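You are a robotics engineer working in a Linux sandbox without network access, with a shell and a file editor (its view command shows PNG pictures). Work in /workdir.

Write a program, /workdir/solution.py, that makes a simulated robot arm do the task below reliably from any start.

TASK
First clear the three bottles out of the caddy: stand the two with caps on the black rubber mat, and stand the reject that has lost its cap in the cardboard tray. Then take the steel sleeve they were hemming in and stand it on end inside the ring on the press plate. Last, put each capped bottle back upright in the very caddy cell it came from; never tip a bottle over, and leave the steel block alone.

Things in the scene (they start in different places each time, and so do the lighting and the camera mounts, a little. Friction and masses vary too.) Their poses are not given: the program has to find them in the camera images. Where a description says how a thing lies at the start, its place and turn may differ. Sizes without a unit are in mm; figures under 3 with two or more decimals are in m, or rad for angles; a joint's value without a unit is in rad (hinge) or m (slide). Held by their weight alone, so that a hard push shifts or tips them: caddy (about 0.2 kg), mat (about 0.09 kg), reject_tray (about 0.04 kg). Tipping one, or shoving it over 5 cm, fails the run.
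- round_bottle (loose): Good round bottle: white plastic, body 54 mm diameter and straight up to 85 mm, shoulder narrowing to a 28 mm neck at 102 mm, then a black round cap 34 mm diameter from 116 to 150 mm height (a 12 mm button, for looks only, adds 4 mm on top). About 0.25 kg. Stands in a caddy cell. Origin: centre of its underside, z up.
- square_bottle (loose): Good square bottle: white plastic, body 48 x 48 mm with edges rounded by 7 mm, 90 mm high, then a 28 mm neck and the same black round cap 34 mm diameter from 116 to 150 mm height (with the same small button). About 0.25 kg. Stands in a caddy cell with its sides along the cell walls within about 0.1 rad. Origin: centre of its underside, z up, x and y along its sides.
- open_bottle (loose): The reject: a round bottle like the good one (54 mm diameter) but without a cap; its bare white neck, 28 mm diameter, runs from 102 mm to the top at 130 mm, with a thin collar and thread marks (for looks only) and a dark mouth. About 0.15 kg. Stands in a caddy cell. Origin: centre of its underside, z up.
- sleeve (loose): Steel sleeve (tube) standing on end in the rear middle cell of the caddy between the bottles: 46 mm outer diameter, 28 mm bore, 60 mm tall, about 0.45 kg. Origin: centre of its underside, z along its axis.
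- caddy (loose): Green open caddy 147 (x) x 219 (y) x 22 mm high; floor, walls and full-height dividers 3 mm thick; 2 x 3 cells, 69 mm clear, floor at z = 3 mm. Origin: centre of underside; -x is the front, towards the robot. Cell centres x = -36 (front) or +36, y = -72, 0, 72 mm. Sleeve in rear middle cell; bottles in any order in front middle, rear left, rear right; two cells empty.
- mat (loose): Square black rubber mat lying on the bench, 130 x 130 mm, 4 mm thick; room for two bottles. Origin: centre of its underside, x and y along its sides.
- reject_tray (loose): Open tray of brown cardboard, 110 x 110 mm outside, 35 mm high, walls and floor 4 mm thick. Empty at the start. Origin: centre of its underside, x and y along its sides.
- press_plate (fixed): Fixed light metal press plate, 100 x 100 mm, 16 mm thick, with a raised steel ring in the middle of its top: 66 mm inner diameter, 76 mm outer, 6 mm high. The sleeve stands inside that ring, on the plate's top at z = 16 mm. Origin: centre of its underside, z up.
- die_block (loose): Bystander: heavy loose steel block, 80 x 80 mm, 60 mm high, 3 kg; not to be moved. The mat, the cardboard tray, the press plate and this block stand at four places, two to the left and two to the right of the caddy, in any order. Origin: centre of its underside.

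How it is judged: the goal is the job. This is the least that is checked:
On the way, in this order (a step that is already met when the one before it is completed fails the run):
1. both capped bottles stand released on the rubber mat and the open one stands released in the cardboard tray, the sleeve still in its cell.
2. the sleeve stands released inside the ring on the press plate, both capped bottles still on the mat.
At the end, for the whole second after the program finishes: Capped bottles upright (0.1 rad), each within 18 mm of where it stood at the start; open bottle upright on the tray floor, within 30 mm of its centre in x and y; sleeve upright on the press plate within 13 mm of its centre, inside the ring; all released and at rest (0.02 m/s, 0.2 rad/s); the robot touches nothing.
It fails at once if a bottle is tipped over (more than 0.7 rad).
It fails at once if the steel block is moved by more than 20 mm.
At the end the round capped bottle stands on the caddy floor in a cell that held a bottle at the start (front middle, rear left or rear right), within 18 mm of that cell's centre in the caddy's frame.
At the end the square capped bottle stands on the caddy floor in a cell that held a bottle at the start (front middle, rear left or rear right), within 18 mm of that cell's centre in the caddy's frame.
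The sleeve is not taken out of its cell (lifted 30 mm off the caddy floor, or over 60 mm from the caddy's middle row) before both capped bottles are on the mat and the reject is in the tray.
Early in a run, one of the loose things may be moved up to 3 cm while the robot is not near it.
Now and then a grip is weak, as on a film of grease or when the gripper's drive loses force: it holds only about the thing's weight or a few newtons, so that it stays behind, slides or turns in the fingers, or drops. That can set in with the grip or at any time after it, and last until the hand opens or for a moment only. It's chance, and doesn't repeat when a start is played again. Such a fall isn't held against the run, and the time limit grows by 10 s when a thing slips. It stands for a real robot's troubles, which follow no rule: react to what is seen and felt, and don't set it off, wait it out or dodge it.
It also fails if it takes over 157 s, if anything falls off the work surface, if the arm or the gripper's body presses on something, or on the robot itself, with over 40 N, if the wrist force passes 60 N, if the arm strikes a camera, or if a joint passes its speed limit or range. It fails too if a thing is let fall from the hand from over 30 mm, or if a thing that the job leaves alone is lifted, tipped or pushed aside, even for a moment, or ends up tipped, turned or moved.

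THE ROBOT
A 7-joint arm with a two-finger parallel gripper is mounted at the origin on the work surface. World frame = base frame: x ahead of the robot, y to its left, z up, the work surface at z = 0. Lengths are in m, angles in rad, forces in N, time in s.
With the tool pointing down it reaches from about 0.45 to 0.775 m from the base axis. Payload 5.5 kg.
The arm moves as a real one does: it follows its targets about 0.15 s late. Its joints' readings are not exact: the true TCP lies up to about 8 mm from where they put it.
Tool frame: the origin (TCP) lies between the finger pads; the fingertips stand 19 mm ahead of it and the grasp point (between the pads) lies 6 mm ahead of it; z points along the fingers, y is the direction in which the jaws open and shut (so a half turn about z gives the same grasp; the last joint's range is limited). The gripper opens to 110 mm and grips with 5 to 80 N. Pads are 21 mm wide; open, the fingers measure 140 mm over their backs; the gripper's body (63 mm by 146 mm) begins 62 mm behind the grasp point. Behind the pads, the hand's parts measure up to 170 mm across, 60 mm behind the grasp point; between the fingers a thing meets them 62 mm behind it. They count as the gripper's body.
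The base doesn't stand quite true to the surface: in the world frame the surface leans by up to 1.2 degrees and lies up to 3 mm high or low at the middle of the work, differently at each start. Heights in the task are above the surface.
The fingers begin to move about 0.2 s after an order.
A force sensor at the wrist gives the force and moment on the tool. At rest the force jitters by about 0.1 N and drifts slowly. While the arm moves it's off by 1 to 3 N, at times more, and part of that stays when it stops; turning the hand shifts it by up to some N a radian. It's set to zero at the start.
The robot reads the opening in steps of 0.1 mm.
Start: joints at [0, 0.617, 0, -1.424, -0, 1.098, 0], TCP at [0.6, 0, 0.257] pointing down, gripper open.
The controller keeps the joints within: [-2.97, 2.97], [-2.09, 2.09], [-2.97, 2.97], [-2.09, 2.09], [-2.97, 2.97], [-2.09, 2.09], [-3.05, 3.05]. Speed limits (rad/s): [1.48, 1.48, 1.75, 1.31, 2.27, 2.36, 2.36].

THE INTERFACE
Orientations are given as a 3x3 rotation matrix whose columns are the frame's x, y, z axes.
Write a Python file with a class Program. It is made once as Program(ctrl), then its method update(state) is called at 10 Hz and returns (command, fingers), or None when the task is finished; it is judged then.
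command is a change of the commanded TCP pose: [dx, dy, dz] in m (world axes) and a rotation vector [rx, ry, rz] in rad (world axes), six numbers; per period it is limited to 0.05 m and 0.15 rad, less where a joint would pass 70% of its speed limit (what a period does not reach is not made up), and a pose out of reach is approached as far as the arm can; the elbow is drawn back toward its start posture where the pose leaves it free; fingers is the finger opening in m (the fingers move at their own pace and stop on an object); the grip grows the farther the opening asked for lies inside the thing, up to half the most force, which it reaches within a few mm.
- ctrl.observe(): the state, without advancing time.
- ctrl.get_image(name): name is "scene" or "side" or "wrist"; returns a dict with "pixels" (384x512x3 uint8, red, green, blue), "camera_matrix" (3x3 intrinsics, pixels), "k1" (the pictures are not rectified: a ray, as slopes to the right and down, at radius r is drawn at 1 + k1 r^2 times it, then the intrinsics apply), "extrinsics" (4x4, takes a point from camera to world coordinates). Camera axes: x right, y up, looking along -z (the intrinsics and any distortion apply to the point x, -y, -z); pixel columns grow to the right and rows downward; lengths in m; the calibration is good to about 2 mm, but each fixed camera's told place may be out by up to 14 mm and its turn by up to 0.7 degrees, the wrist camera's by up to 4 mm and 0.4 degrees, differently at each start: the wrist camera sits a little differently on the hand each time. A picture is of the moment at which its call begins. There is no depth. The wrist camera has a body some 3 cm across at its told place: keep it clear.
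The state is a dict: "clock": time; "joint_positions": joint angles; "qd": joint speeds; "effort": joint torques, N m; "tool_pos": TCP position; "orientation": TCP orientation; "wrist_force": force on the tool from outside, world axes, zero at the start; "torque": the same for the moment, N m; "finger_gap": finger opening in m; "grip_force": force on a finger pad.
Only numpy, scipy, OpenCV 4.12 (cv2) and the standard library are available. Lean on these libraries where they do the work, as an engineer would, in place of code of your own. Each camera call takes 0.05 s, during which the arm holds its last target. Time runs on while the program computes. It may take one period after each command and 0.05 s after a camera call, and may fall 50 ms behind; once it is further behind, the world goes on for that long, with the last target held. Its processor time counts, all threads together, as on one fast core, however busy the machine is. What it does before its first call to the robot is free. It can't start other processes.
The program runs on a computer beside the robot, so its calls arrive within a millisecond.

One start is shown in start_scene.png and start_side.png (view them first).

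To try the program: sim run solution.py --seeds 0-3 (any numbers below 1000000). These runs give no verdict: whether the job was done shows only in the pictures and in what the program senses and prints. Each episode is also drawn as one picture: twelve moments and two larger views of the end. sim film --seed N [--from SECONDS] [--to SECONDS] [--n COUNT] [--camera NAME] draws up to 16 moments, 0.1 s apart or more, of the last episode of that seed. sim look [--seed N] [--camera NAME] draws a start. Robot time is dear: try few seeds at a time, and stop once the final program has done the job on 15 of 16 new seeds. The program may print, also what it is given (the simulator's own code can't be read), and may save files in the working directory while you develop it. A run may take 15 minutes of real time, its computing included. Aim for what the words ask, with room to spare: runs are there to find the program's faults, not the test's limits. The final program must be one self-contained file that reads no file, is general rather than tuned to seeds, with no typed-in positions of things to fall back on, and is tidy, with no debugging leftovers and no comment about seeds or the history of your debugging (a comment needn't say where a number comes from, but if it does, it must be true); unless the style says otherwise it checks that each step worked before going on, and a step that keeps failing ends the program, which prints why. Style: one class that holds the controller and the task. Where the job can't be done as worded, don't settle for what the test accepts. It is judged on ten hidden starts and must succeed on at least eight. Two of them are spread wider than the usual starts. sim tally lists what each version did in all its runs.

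View /workdir/start_scene.png

View /workdir/start_side.png

```bash
cd /workdir; ls -la; sim --help; sim run --help; sim look --help; sim film --help; nproc; python3 -c "import cv2,scipy,numpy;print(cv2.__version__,scipy.__version__,numpy.__version__)"
```

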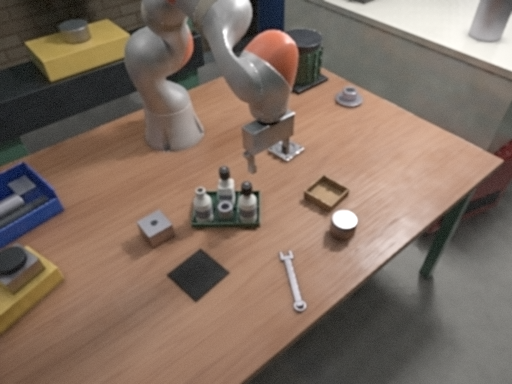

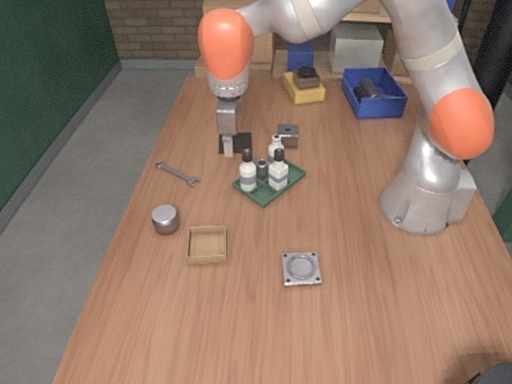

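```text
total 556
drwxr-xr-x  3 agent agent   4096 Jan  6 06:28 .
drwxr-xr-x 23 root  root    4096 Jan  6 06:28 ..
drwxr-xr-x  2 agent agent   4096 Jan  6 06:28 pics
-rw-r--r--  1 agent agent 273867 Jan  1  1970 start_scene.png
-rw-r--r--  1 agent agent 280874 Jan  1  1970 start_side.png
usage: sim [-h] {run,look,film,tally} ...

positional arguments:
  {run,look,film,tally}

options:
  -h, --help            show this help message and exit
usage: sim run [-h] [--seeds SEEDS] [--film] program

positional arguments:
  program

options:
  -h, --help     show this help message and exit
  --seeds SEEDS
  --film
usage: sim look [-h] [--seed SEED] [--camera CAMERA]

options:
  -h, --help       show this help message and exit
  --seed SEED
  --camera CAMERA
usage: sim film [-h] [--seed SEED] [--from START] [--to STOP] [--n N]
                [--camera CAMERA]

options:
  -h, --help       show this help message and exit
  --seed SEED
  --from START
  --to STOP
  --n N
  --camera CAMERA
4
4.12.0 1.16.1 2.3.5
```

```bash
cd /workdir; for s in 0 1 2 3 4 5; do sim look --seed $s; done; sim look --seed 0 --camera wrist; ls pics; sim tally
```

```text
picture: /workdir/pics/look_1.png
picture: /workdir/pics/look_2.png
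picture: /workdir/pics/look_3.png
picture: /workdir/pics/look_4.png
picture: /workdir/pics/look_5.png
picture: /workdir/pics/look_6.png
picture: /workdir/pics/look_7.png
look_1.png
look_2.png
look_3.png
look_4.png
look_5.png
look_6.png
look_7.png
no runs yet
```

```bash
cd /workdir; python3 -c "
import cv2,numpy as np
ims=[cv2.imread(f'pics/look_{i}.png') for i in range(1,8)]
print([i.shape for i in ims])
cv2.imwrite('m.png',np.vstack([np.hstack(ims[:3]),np.hstack(ims[3:6])]))"
```

View /workdir/m.png

View /workdir/pics/look_7.png

```text
[(384, 512, 3), (384, 512, 3), (384, 512, 3), (384, 512, 3), (384, 512, 3), (384, 512, 3), (384, 512, 3)]
```

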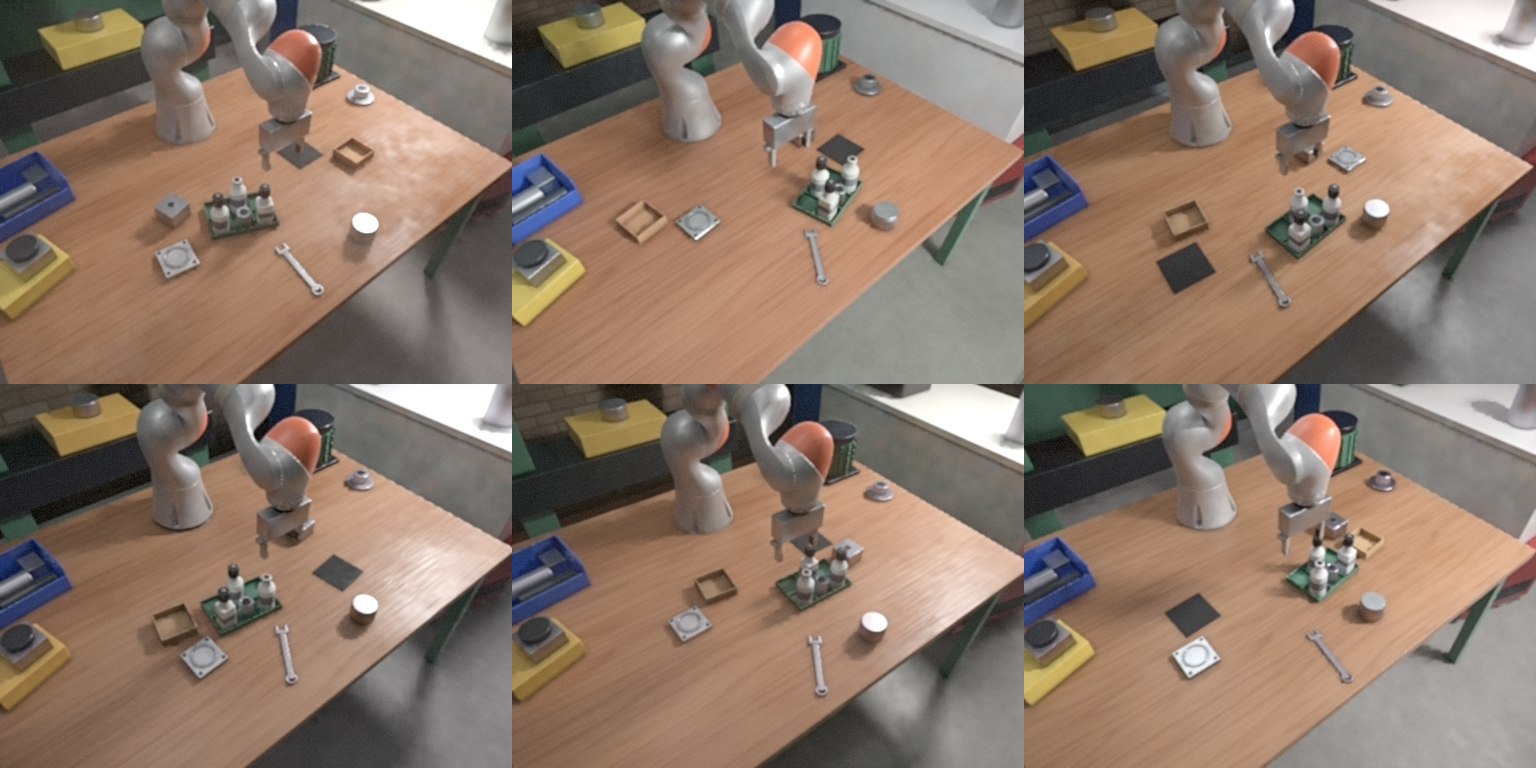

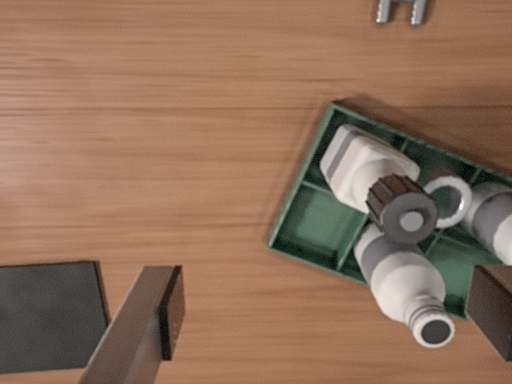

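```bash
cd /workdir; mkdir -p data; cat > probe.py <<'E'
import numpy as np, pickle, time, os
from scipy.spatial.transform import Rotation as Rot
np.set_printoptions(precision=4,suppress=True)
class Program:
    def __init__(s,ctrl):
        s.c=ctrl; s.g=s.run(); s.log=[]; s.tr=[]
        st=ctrl.observe(); s.p=np.array(st['tool_pos']); s.R=np.array(st['orientation']); print(st)
    def update(s,st):
        s.st=st; s.tr.append((dict(st),s.p.copy()))
        return next(s.g,None)
    def snap(s,names):
        for n in names:
            st=s.c.observe(); im=s.c.get_image(n); s.log.append((n,im,st))
    def go(s,p,v=0.025):
        p=np.array(p)
        while np.linalg.norm(p-s.p)>1e-6:
            d=p-s.p; d*=min(1,v/np.linalg.norm(d)); s.p=s.p+d
            yield np.r_[d,0,0,0],0.11
        for i in range(6): yield np.zeros(6),0.11
        print(s.st['clock'],p,np.array(s.st['tool_pos']),np.array(s.st['wrist_force']),np.array(s.st['joint_positions']))
    def run(s):
        s.snap(['scene','side','wrist'])
        for n,im,st in s.log: print(n,im['camera_matrix'],im['k1'],im['extrinsics'])
        T=np.eye(4);T[:3,:3]=s.R;T[:3,3]=s.p
        print(np.linalg.inv(T)@s.log[-1][1]['extrinsics'])
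        for p in [(0.55,0,0.38),(0.5,0.25,0.38),(0.5,-0.25,0.38)]:
            yield from s.go(p); s.snap(['wrist','scene','side'])
        n=len(os.listdir('data'))
        pickle.dump((s.log,s.tr),open(f'data/p{n}.pkl','wb'))
E
sim run probe.py --seeds 0
```

```text
seed 0: ran (7.4 s)
  peaks (forces smoothed over 0.04 s; joint_speed as a share of its limit): {'wrist_N': 3.5, 'joint_speed': 0.28}
  printed:
    {'clock': 0.0, 'joint_positions': array([-0.    ,  0.6173,  0.    , -1.4244, -0.    ,  1.0983,  0.    ]), 'qd': array([-0.001 , -0.0006, -0.0008, -0.0001,  0.0005,  0.0022,  0.0002]), 'effort': array([ -0.6764, -60.2583,  -0.8474,  24.5727,  -0.6655,   0.028 ,
             0.0084]), 'tool_pos': array([0.6   , 0.    , 0.2565]), 'orientation': array([[-1.    ,  0.    ,  0.0016],
           [ 0.    ,  1.    ,  0.    ],
           [-0.0016,  0.    , -1.    ]]), 'wrist_force': array([0., 0., 0.]), 'torque': array([-0.0038, -0.0025, -0.0058]), 'grip_force': 0.0, 'finger_gap': 0.11046600000000001}
    scene [[403.3327   0.     259.1138]
     [  0.     403.3327 190.4238]
     [  0.       0.       1.    ]] 0.0008141391155267408 [[ 0.6177 -0.5612  0.5509  1.2466]
     [ 0.7863  0.4275 -0.4461 -0.609 ]
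     [ 0.0149  0.7087  0.7054  1.0076]
     [ 0.      0.      0.      1.    ]]
    side [[357.834    0.     262.3411]
     [  0.     357.834  189.665 ]
     [  0.       0.       1.    ]] -0.09463227377695552 [[-0.9981  0.0458 -0.041   0.4587]
     [-0.0614 -0.7118  0.6997  0.8123]
     [ 0.0029  0.7009  0.7132  0.858 ]
     [ 0.      0.      0.      1.    ]]
    wrist [[403.0578   0.     263.2048]
     [  0.     403.0578 190.9866]
     [  0.       0.       1.    ]] 0.04913303170114472 [[-0.0002  0.9454  0.326   0.6855]
     [-1.     -0.0004  0.0004  0.0218]
     [ 0.0005 -0.326   0.9454  0.3744]
     [ 0.      0.      0.      1.    ]]
    [[ 0.0002 -0.9448 -0.3275 -0.0857]
     [-1.     -0.0004  0.0004  0.0218]
     [-0.0005  0.3275 -0.9448 -0.1177]
     [ 0.      0.      0.      1.    ]]
    1.35 [0.55 0.   0.38] [ 0.55 -0.    0.38] [ 0.1903 -0.0188 -0.1529] [-0.      0.3985 -0.     -1.4318  0.      1.3098  0.    ]
    3.2 [0.5  0.25 0.38] [0.5  0.25 0.38] [ 0.1574  0.0347 -0.2472] [ 0.409   0.4205  0.0779 -1.4015 -0.0335  1.3195  0.4884]
    5.95 [ 0.5  -0.25  0.38] [ 0.5  -0.25  0.38] [ 0.054   0.1432 -0.2615] [-0.3746  0.4219 -0.1268 -1.4015  0.0543  1.3201 -0.5038]
seed 0 drawn, picture: /workdir/pics/film_1_0.png
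1 run
```

```bash
cd /workdir; python3 -c "
import cv2,numpy as np,pickle
log,tr=pickle.load(open('data/p0.pkl','rb'))
ims=[l[1]['pixels'][...,::-1] for l in log[3:]]
cv2.imwrite('m.png',np.vstack([np.hstack(ims[i:i+3]) for i in (0,3,6)]))
np.set_printoptions(precision=4,suppress=True)
for n,im,st in log:
  if n=='wrist':
    T=np.eye(4);T[:3,:3]=st['orientation'];T[:3,3]=st['tool_pos'];print((np.linalg.inv(T)@im['extrinsics'])[:3].ravel())
for st,p in tr[:40]: print(round(st['clock'],2),p,st['tool_pos'],st['wrist_force'])
"
```

View /workdir/m.png

```text
[ 0.0002 -0.9448 -0.3275 -0.0857 -1.     -0.0004  0.0004  0.0218 -0.0005
  0.3275 -0.9448 -0.1177]
[ 0.0002 -0.9449 -0.3275 -0.0857 -1.     -0.0004  0.0004  0.0218 -0.0005
  0.3275 -0.9449 -0.1178]
[ 0.0002 -0.9449 -0.3275 -0.0857 -1.     -0.0004  0.0004  0.0218 -0.0005
  0.3275 -0.9449 -0.1177]
[ 0.0002 -0.9448 -0.3275 -0.0857 -1.     -0.0004  0.0004  0.0218 -0.0005
  0.3275 -0.9448 -0.1178]
0.0 [0.6    0.     0.2565] [0.6    0.     0.2565] [0. 0. 0.]
0.25 [0.5906 0.     0.2797] [0.599  0.     0.2584] [ 1.46    0.1109 -4.246 ]
0.35 [0.5812 0.     0.3029] [0.5935 0.     0.2723] [ 0.5024  1.1868 -0.9708]
0.45 [0.5719 0.     0.326 ] [0.5854 0.     0.2932] [ 0.182   0.1096 -0.0781]
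0.55 [0.5625 0.     0.3492] [0.5764 0.     0.3157] [-0.1088  0.509  -1.1096]
0.65 [0.5531 0.     0.3724] [ 0.5671 -0.      0.3388] [-0.3133  0.9233  0.0166]
0.75 [0.55 0.   0.38] [ 0.5584 -0.      0.3606] [-1.9009 -0.2957  2.8545]
0.85 [0.55 0.   0.38] [ 0.553  -0.      0.3737] [-0.6699 -0.4084  2.3017]
0.95 [0.55 0.   0.38] [ 0.5509 -0.      0.3784] [-0.4707 -0.2939  0.4407]
1.05 [0.55 0.   0.38] [ 0.5502 -0.      0.3796] [-0.0151  0.1342 -0.0647]
1.15 [0.55 0.   0.38] [ 0.5501 -0.      0.3799] [ 0.1317  0.1147 -0.2955]
1.25 [0.55 0.   0.38] [ 0.55 -0.    0.38] [ 0.1226  0.0698 -0.2443]
1.35 [0.55 0.   0.38] [ 0.55 -0.    0.38] [ 0.1903 -0.0188 -0.1529]
1.6 [0.5451 0.0245 0.38  ] [0.5496 0.002  0.38  ] [ 0.8207 -3.6245 -0.2876]
1.7 [0.5402 0.049  0.38  ] [0.5468 0.0168 0.3799] [ 0.0534 -1.6477 -0.1451]
1.8 [0.5353 0.0735 0.38  ] [0.5426 0.0387 0.38  ] [-0.3831 -0.3229 -0.3768]
1.9 [0.5304 0.0981 0.38  ] [0.538  0.0626 0.38  ] [ 0.223  -0.4625 -0.1886]
2.0 [0.5255 0.1226 0.38  ] [0.5331 0.0869 0.38  ] [-0.3067  0.0087 -0.2627]
2.1 [0.5206 0.1471 0.38  ] [0.5282 0.1114 0.38  ] [-0.4203 -0.033   0.2102]
2.2 [0.5157 0.1716 0.38  ] [0.5233 0.1359 0.38  ] [-1.0955  0.1035 -0.1443]
2.3 [0.5108 0.1961 0.38  ] [0.5184 0.1604 0.38  ] [-0.2436  0.8053  0.2579]
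2.4 [0.5059 0.2206 0.38  ] [0.5135 0.1849 0.38  ] [-0.0925  0.0408 -0.7606]
2.5 [0.501  0.2451 0.38  ] [0.5086 0.2094 0.38  ] [-0.3896  0.0149 -0.5124]
2.6 [0.5  0.25 0.38] [0.5039 0.2323 0.38  ] [-1.0479  2.8704 -0.4398]
2.7 [0.5  0.25 0.38] [0.5012 0.2446 0.38  ] [-0.7575  2.3134 -0.7353]
2.8 [0.5  0.25 0.38] [0.5003 0.2486 0.38  ] [-0.1126  0.644  -0.4128]
2.9 [0.5  0.25 0.38] [0.5001 0.2496 0.38  ] [-0.0003  0.0229 -0.1628]
3.0 [0.5  0.25 0.38] [0.5    0.2499 0.38  ] [ 0.0293 -0.0399 -0.185 ]
3.1 [0.5  0.25 0.38] [0.5  0.25 0.38] [ 0.2168  0.2229 -0.2407]
3.2 [0.5  0.25 0.38] [0.5  0.25 0.38] [ 0.1574  0.0347 -0.2472]
3.45 [0.5   0.225 0.38 ] [0.4999 0.2479 0.3799] [-0.7058  4.428   0.1616]
3.55 [0.5  0.2  0.38] [0.5001 0.2329 0.38  ] [-0.0991  1.4046 -0.8058]
3.65 [0.5   0.175 0.38 ] [0.5004 0.2105 0.38  ] [-0.6506  0.7935 -0.5665]
3.75 [0.5  0.15 0.38] [0.5005 0.1862 0.38  ] [-0.2076  0.3569 -0.5814]
3.85 [0.5   0.125 0.38 ] [0.5005 0.1613 0.3801] [ 0.2735 -0.0698  0.1774]
3.95 [0.5  0.1  0.38] [0.5005 0.1364 0.38  ] [-0.2044  0.4701 -0.4021]
4.05 [0.5   0.075 0.38 ] [0.5005 0.1114 0.38  ] [-0.0322  0.2955 -0.0866]
4.15 [0.5  0.05 0.38] [0.5005 0.0864 0.38  ] [ 0.0112 -0.0973 -0.4268]
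4.25 [0.5   0.025 0.38 ] [0.5005 0.0615 0.38  ] [ 0.1802 -0.2911  0.3379]
4.35 [0.5  0.   0.38] [0.5006 0.0365 0.38  ] [-0.0639 -0.4965 -1.0199]
```

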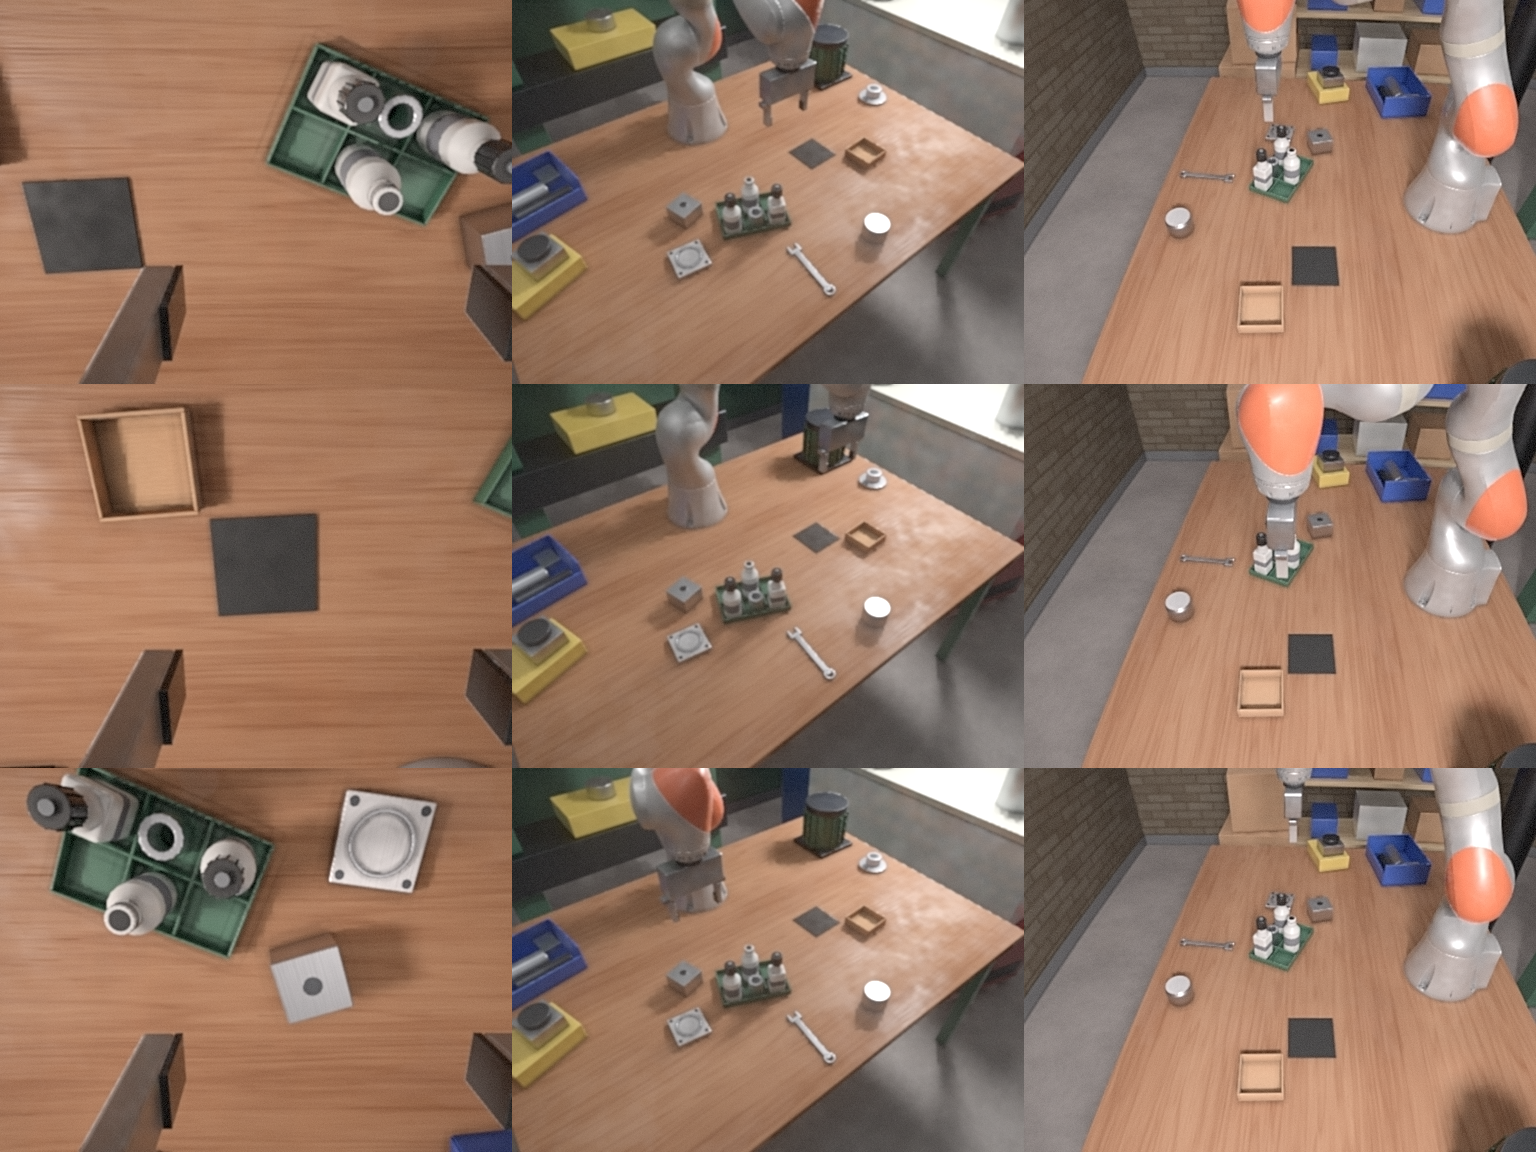

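```bash
cd /workdir; cat > probe.py <<'E'
import numpy as np, pickle, time, os
from scipy.spatial.transform import Rotation as Rot
np.set_printoptions(precision=4,suppress=True)
D=np.diag([-1.,1,-1])
class Program:
    def __init__(s,ctrl):
        s.c=ctrl; s.g=s.run(); s.log=[]; s.f=0.11
        st=ctrl.observe(); s.p=np.array(st['tool_pos']); s.R=np.array(st['orientation'])
    def update(s,st):
        s.st=st
        return next(s.g,None)
    def snap(s):
        st=s.c.observe(); im=s.c.get_image('wrist'); s.log.append((im,st))
    def go(s,p,R,v=0.035):
        p=np.array(p); rv=Rot.from_matrix(R@s.R.T).as_rotvec(); d=p-s.p
        n=int(max(np.linalg.norm(d)/v,np.linalg.norm(rv)/0.12))+1
        for i in range(n): yield np.r_[d,rv]/n,s.f
        s.p=p;s.R=R
        for i in range(5): yield np.zeros(6),s.f
    def run(s):
        s.snap()
        R=Rot.from_euler('y',-0.17).as_matrix()@D
        for p in [(0.58,0.27,0.42),(0.58,0,0.42),(0.58,-0.27,0.42)]:
            yield from s.go(p,R); s.snap()
        s.f=0.066
        yield from s.go((0.56,0,0.28),D); s.snap()
        print(s.st['tool_pos'],s.st['finger_gap'])
        n=len(os.listdir('data'))
        pickle.dump(s.log,open(f'data/s{n}.pkl','wb'))
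E
sim run probe.py --seeds 1-8 | grep -v drawn; python3 -c "
import cv2,numpy as np,pickle
for k in (0,1):
  rows=[np.hstack([l[0]['pixels'][...,::-1] for l in pickle.load(open(f'data/s{i}.pkl','rb'))[1:]]) for i in range(1+4*k,5+4*k)]
  cv2.imwrite(f'm{k}.png',np.vstack(rows))"
```

View /workdir/m0.png

View /workdir/m1.png

```text
seed 1: ran (7.05 s)
  peaks (forces smoothed over 0.04 s; joint_speed as a share of its limit): {'wrist_N': 4.75, 'joint_speed': 0.43}
  printed:
    [ 0.56   -0.0001  0.28  ] 0.06600600000000001
seed 2: ran (7.05 s)
  peaks (forces smoothed over 0.04 s; joint_speed as a share of its limit): {'wrist_N': 4.75, 'joint_speed': 0.43}
  printed:
    [ 0.56   -0.0001  0.28  ] 0.06600600000000001
seed 3: ran (7.05 s)
  peaks (forces smoothed over 0.04 s; joint_speed as a share of its limit): {'wrist_N': 4.74, 'joint_speed': 0.43}
  printed:
    [ 0.56   -0.0001  0.28  ] 0.06600600000000001
seed 4: ran (7.05 s)
  peaks (forces smoothed over 0.04 s; joint_speed as a share of its limit): {'wrist_N': 4.75, 'joint_speed': 0.43}
  printed:
    [ 0.56   -0.0001  0.28  ] 0.06600600000000001
seed 5: ran (7.05 s)
  peaks (forces smoothed over 0.04 s; joint_speed as a share of its limit): {'wrist_N': 4.74, 'joint_speed': 0.43}
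  printed:
    [ 0.56   -0.0001  0.28  ] 0.06600600000000001
seed 6: ran (7.05 s)
  peaks (forces smoothed over 0.04 s; joint_speed as a share of its limit): {'wrist_N': 4.74, 'joint_speed': 0.43}
  printed:
    [ 0.56   -0.0001  0.28  ] 0.06600600000000001
seed 7: ran (7.05 s)
  peaks (forces smoothed over 0.04 s; joint_speed as a share of its limit): {'wrist_N': 4.77, 'joint_speed': 0.43}
  printed:
    [ 0.56   -0.0001  0.28  ] 0.06600600000000001
seed 8: ran (7.05 s)
  peaks (forces smoothed over 0.04 s; joint_speed as a share of its limit): {'wrist_N': 4.76, 'joint_speed': 0.43}
  printed:
    [ 0.56   -0.0001  0.28  ] 0.06600600000000001
8 run
```

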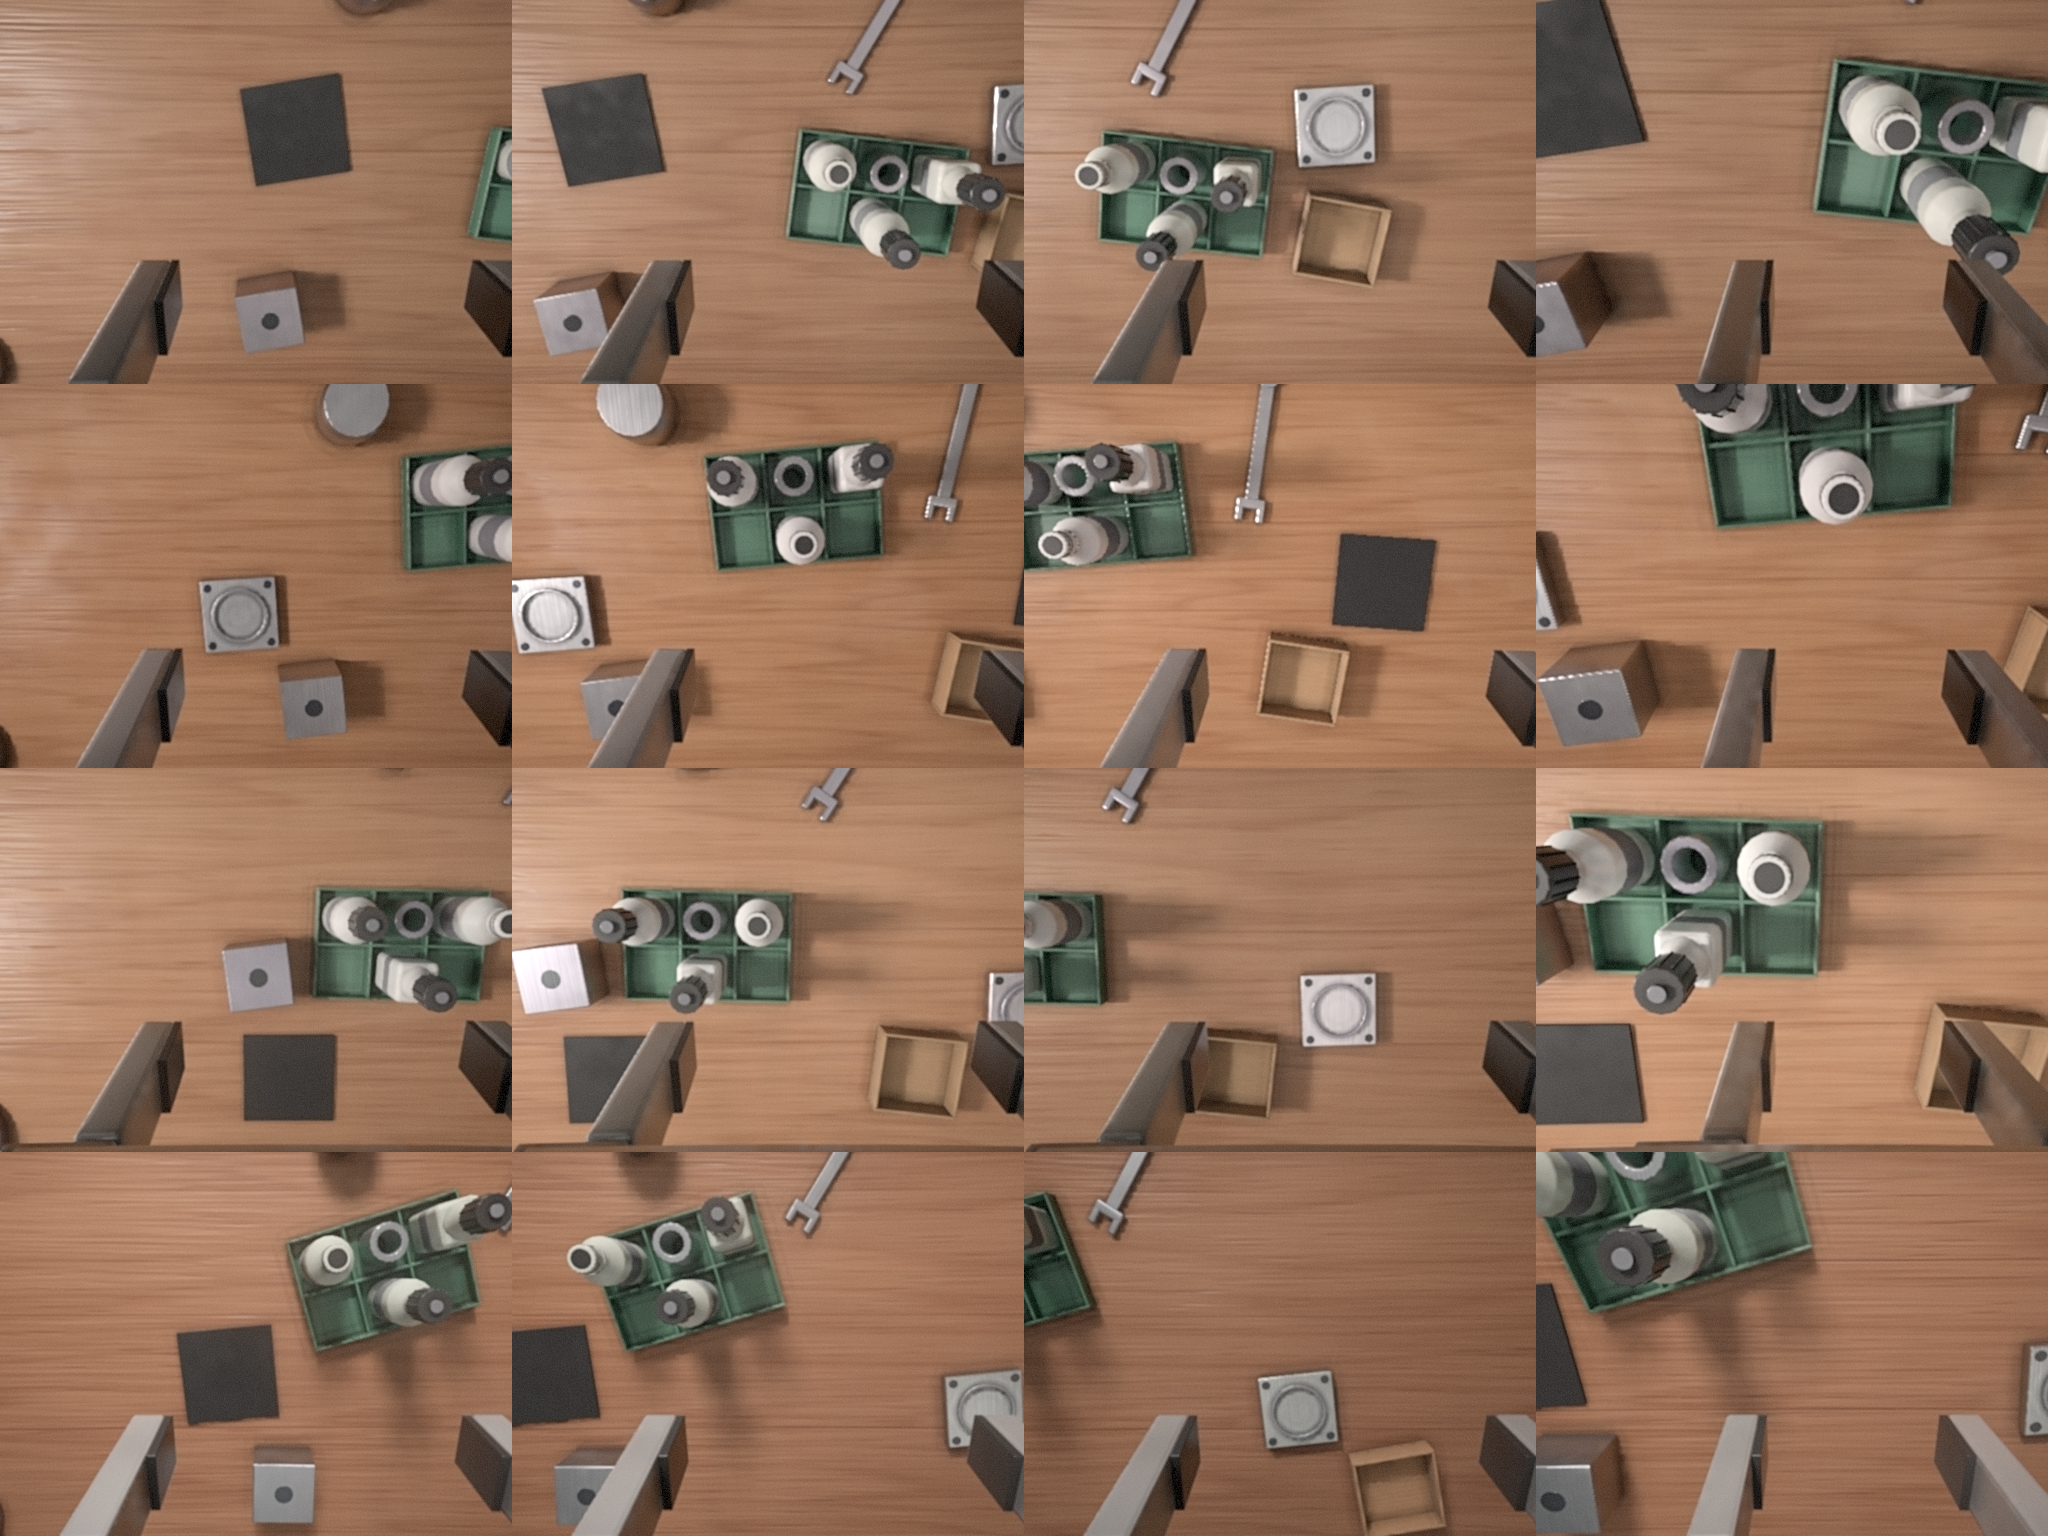

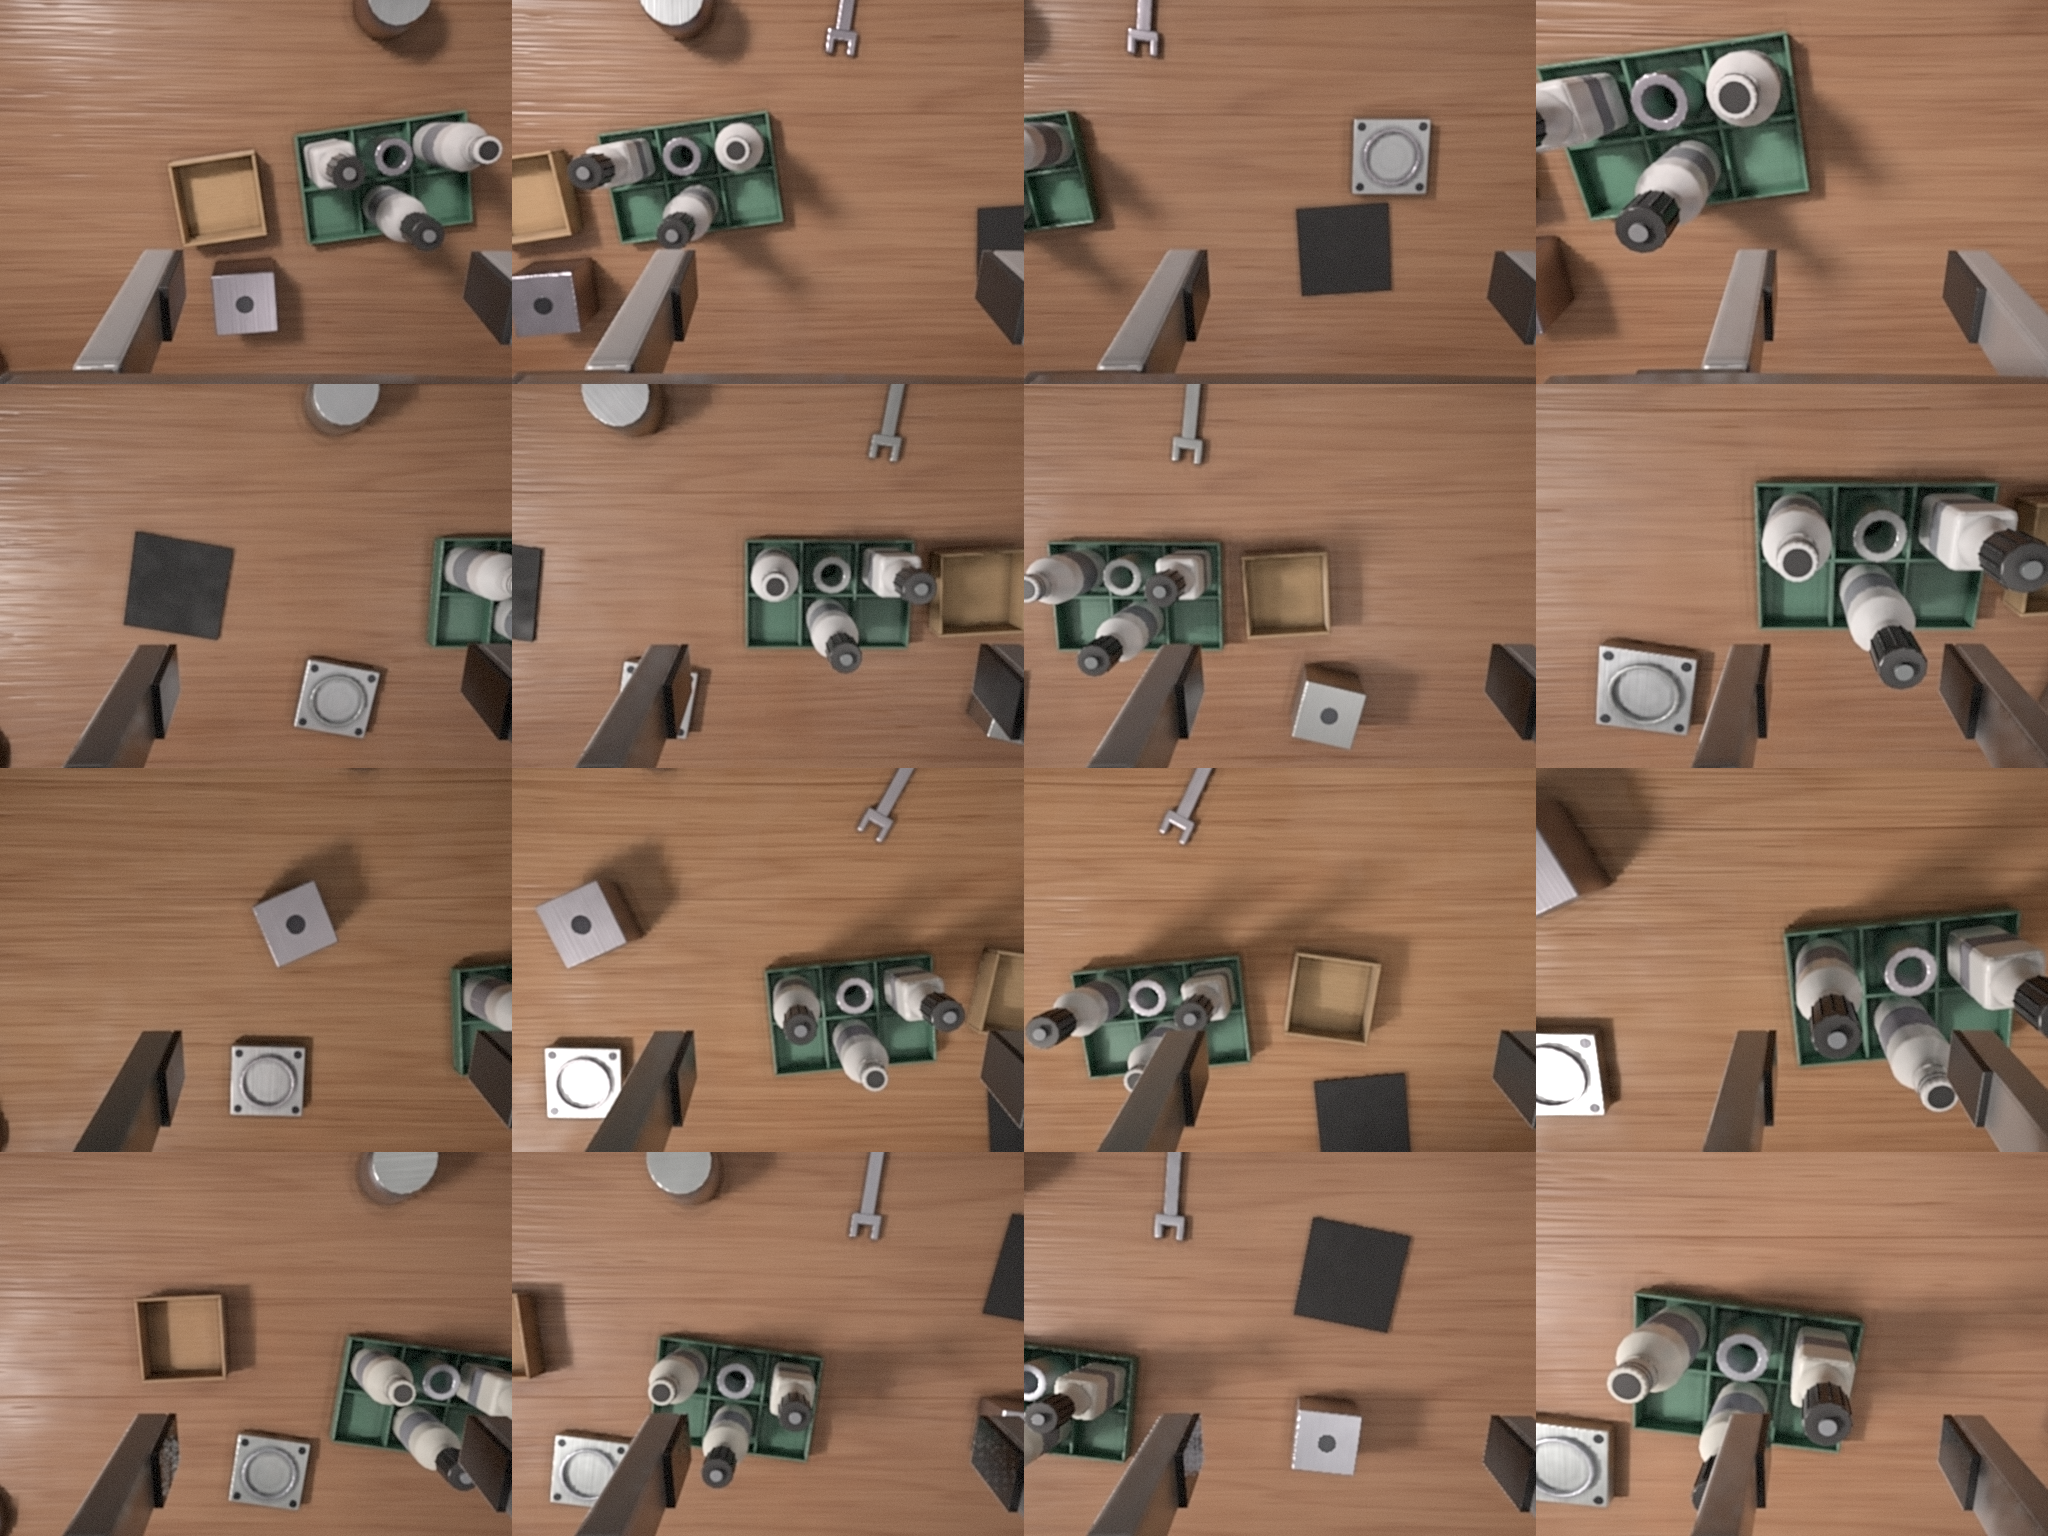

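```bash
cd /workdir; cat > t.py <<'E'
import cv2,numpy as np,pickle
np.set_printoptions(precision=4,suppress=True,linewidth=200)
out=[]
for i in range(1,9):
    L=pickle.load(open(f'data/s{i}.pkl','rb')); im,st=L[-1]
    T=np.eye(4);T[:3,:3]=st['orientation'];T[:3,3]=st['tool_pos'];M=np.linalg.inv(T)@im['extrinsics']
    K=im['camera_matrix'];print(M[:3].ravel(),K[0,0],K[:2,2],im['k1'])
    g=st['finger_gap']/2
    P=np.array([[x,s*y,z] for s in(-1,1) for x in(-.0105,.0105) for y in (g,) for z in(.019,-.007)])
    c=(P-M[:3,3])@M[:3,:3]; xy=np.c_[c[:,0],-c[:,1]]/-c[:,2:]; xy*=1+im['k1']*(xy**2).sum(1,keepdims=True); uv=xy*K[0,0]+K[:2,2]
    I=cv2.resize(im['pixels'][230:,190:,::-1],None,fx=3,fy=3,interpolation=cv2.INTER_CUBIC)
    for u in uv: cv2.circle(I,(int((u[0]-190+.5)*3),int((u[1]-230+.5)*3)),3,(0,255,0),-1)
    out.append(I)
cv2.imwrite('m.png',np.vstack([np.hstack(out[i:i+2]) for i in range(0,8,2)]))
E
python3 t.py
```

View /workdir/m.png

```text
[ 0.0002 -0.9448 -0.3275 -0.0857 -1.     -0.0004  0.0004  0.0218 -0.0005  0.3275 -0.9448 -0.1177] 403.0578145312797 [263.2048 190.9866] 0.04913303170114472
[ 0.0002 -0.9448 -0.3275 -0.0857 -1.     -0.0004  0.0004  0.0218 -0.0005  0.3275 -0.9448 -0.1177] 403.0578145312797 [263.2048 190.9866] 0.04913303170114472
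[ 0.0002 -0.9448 -0.3275 -0.0857 -1.     -0.0004  0.0004  0.0218 -0.0005  0.3275 -0.9448 -0.1177] 403.0578145312797 [263.2048 190.9866] 0.04913303170114472
[ 0.0002 -0.9449 -0.3275 -0.0857 -1.     -0.0004  0.0004  0.0218 -0.0005  0.3275 -0.9449 -0.1177] 403.0578145312797 [263.2048 190.9866] 0.04913303170114472
[ 0.0002 -0.9448 -0.3275 -0.0857 -1.     -0.0004  0.0004  0.0218 -0.0005  0.3275 -0.9448 -0.1177] 403.0578145312797 [263.2048 190.9866] 0.04913303170114472
[ 0.0002 -0.9449 -0.3275 -0.0857 -1.     -0.0004  0.0004  0.0218 -0.0005  0.3275 -0.9449 -0.1177] 403.0578145312797 [263.2048 190.9866] 0.04913303170114472
[ 0.0002 -0.9448 -0.3275 -0.0857 -1.     -0.0004  0.0004  0.0218 -0.0005  0.3275 -0.9448 -0.1177] 403.0578145312797 [263.2048 190.9866] 0.04913303170114472
[ 0.0002 -0.9448 -0.3275 -0.0857 -1.     -0.0004  0.0004  0.0218 -0.0005  0.3275 -0.9448 -0.1177] 403.0578145312797 [263.2048 190.9866] 0.04913303170114472
```

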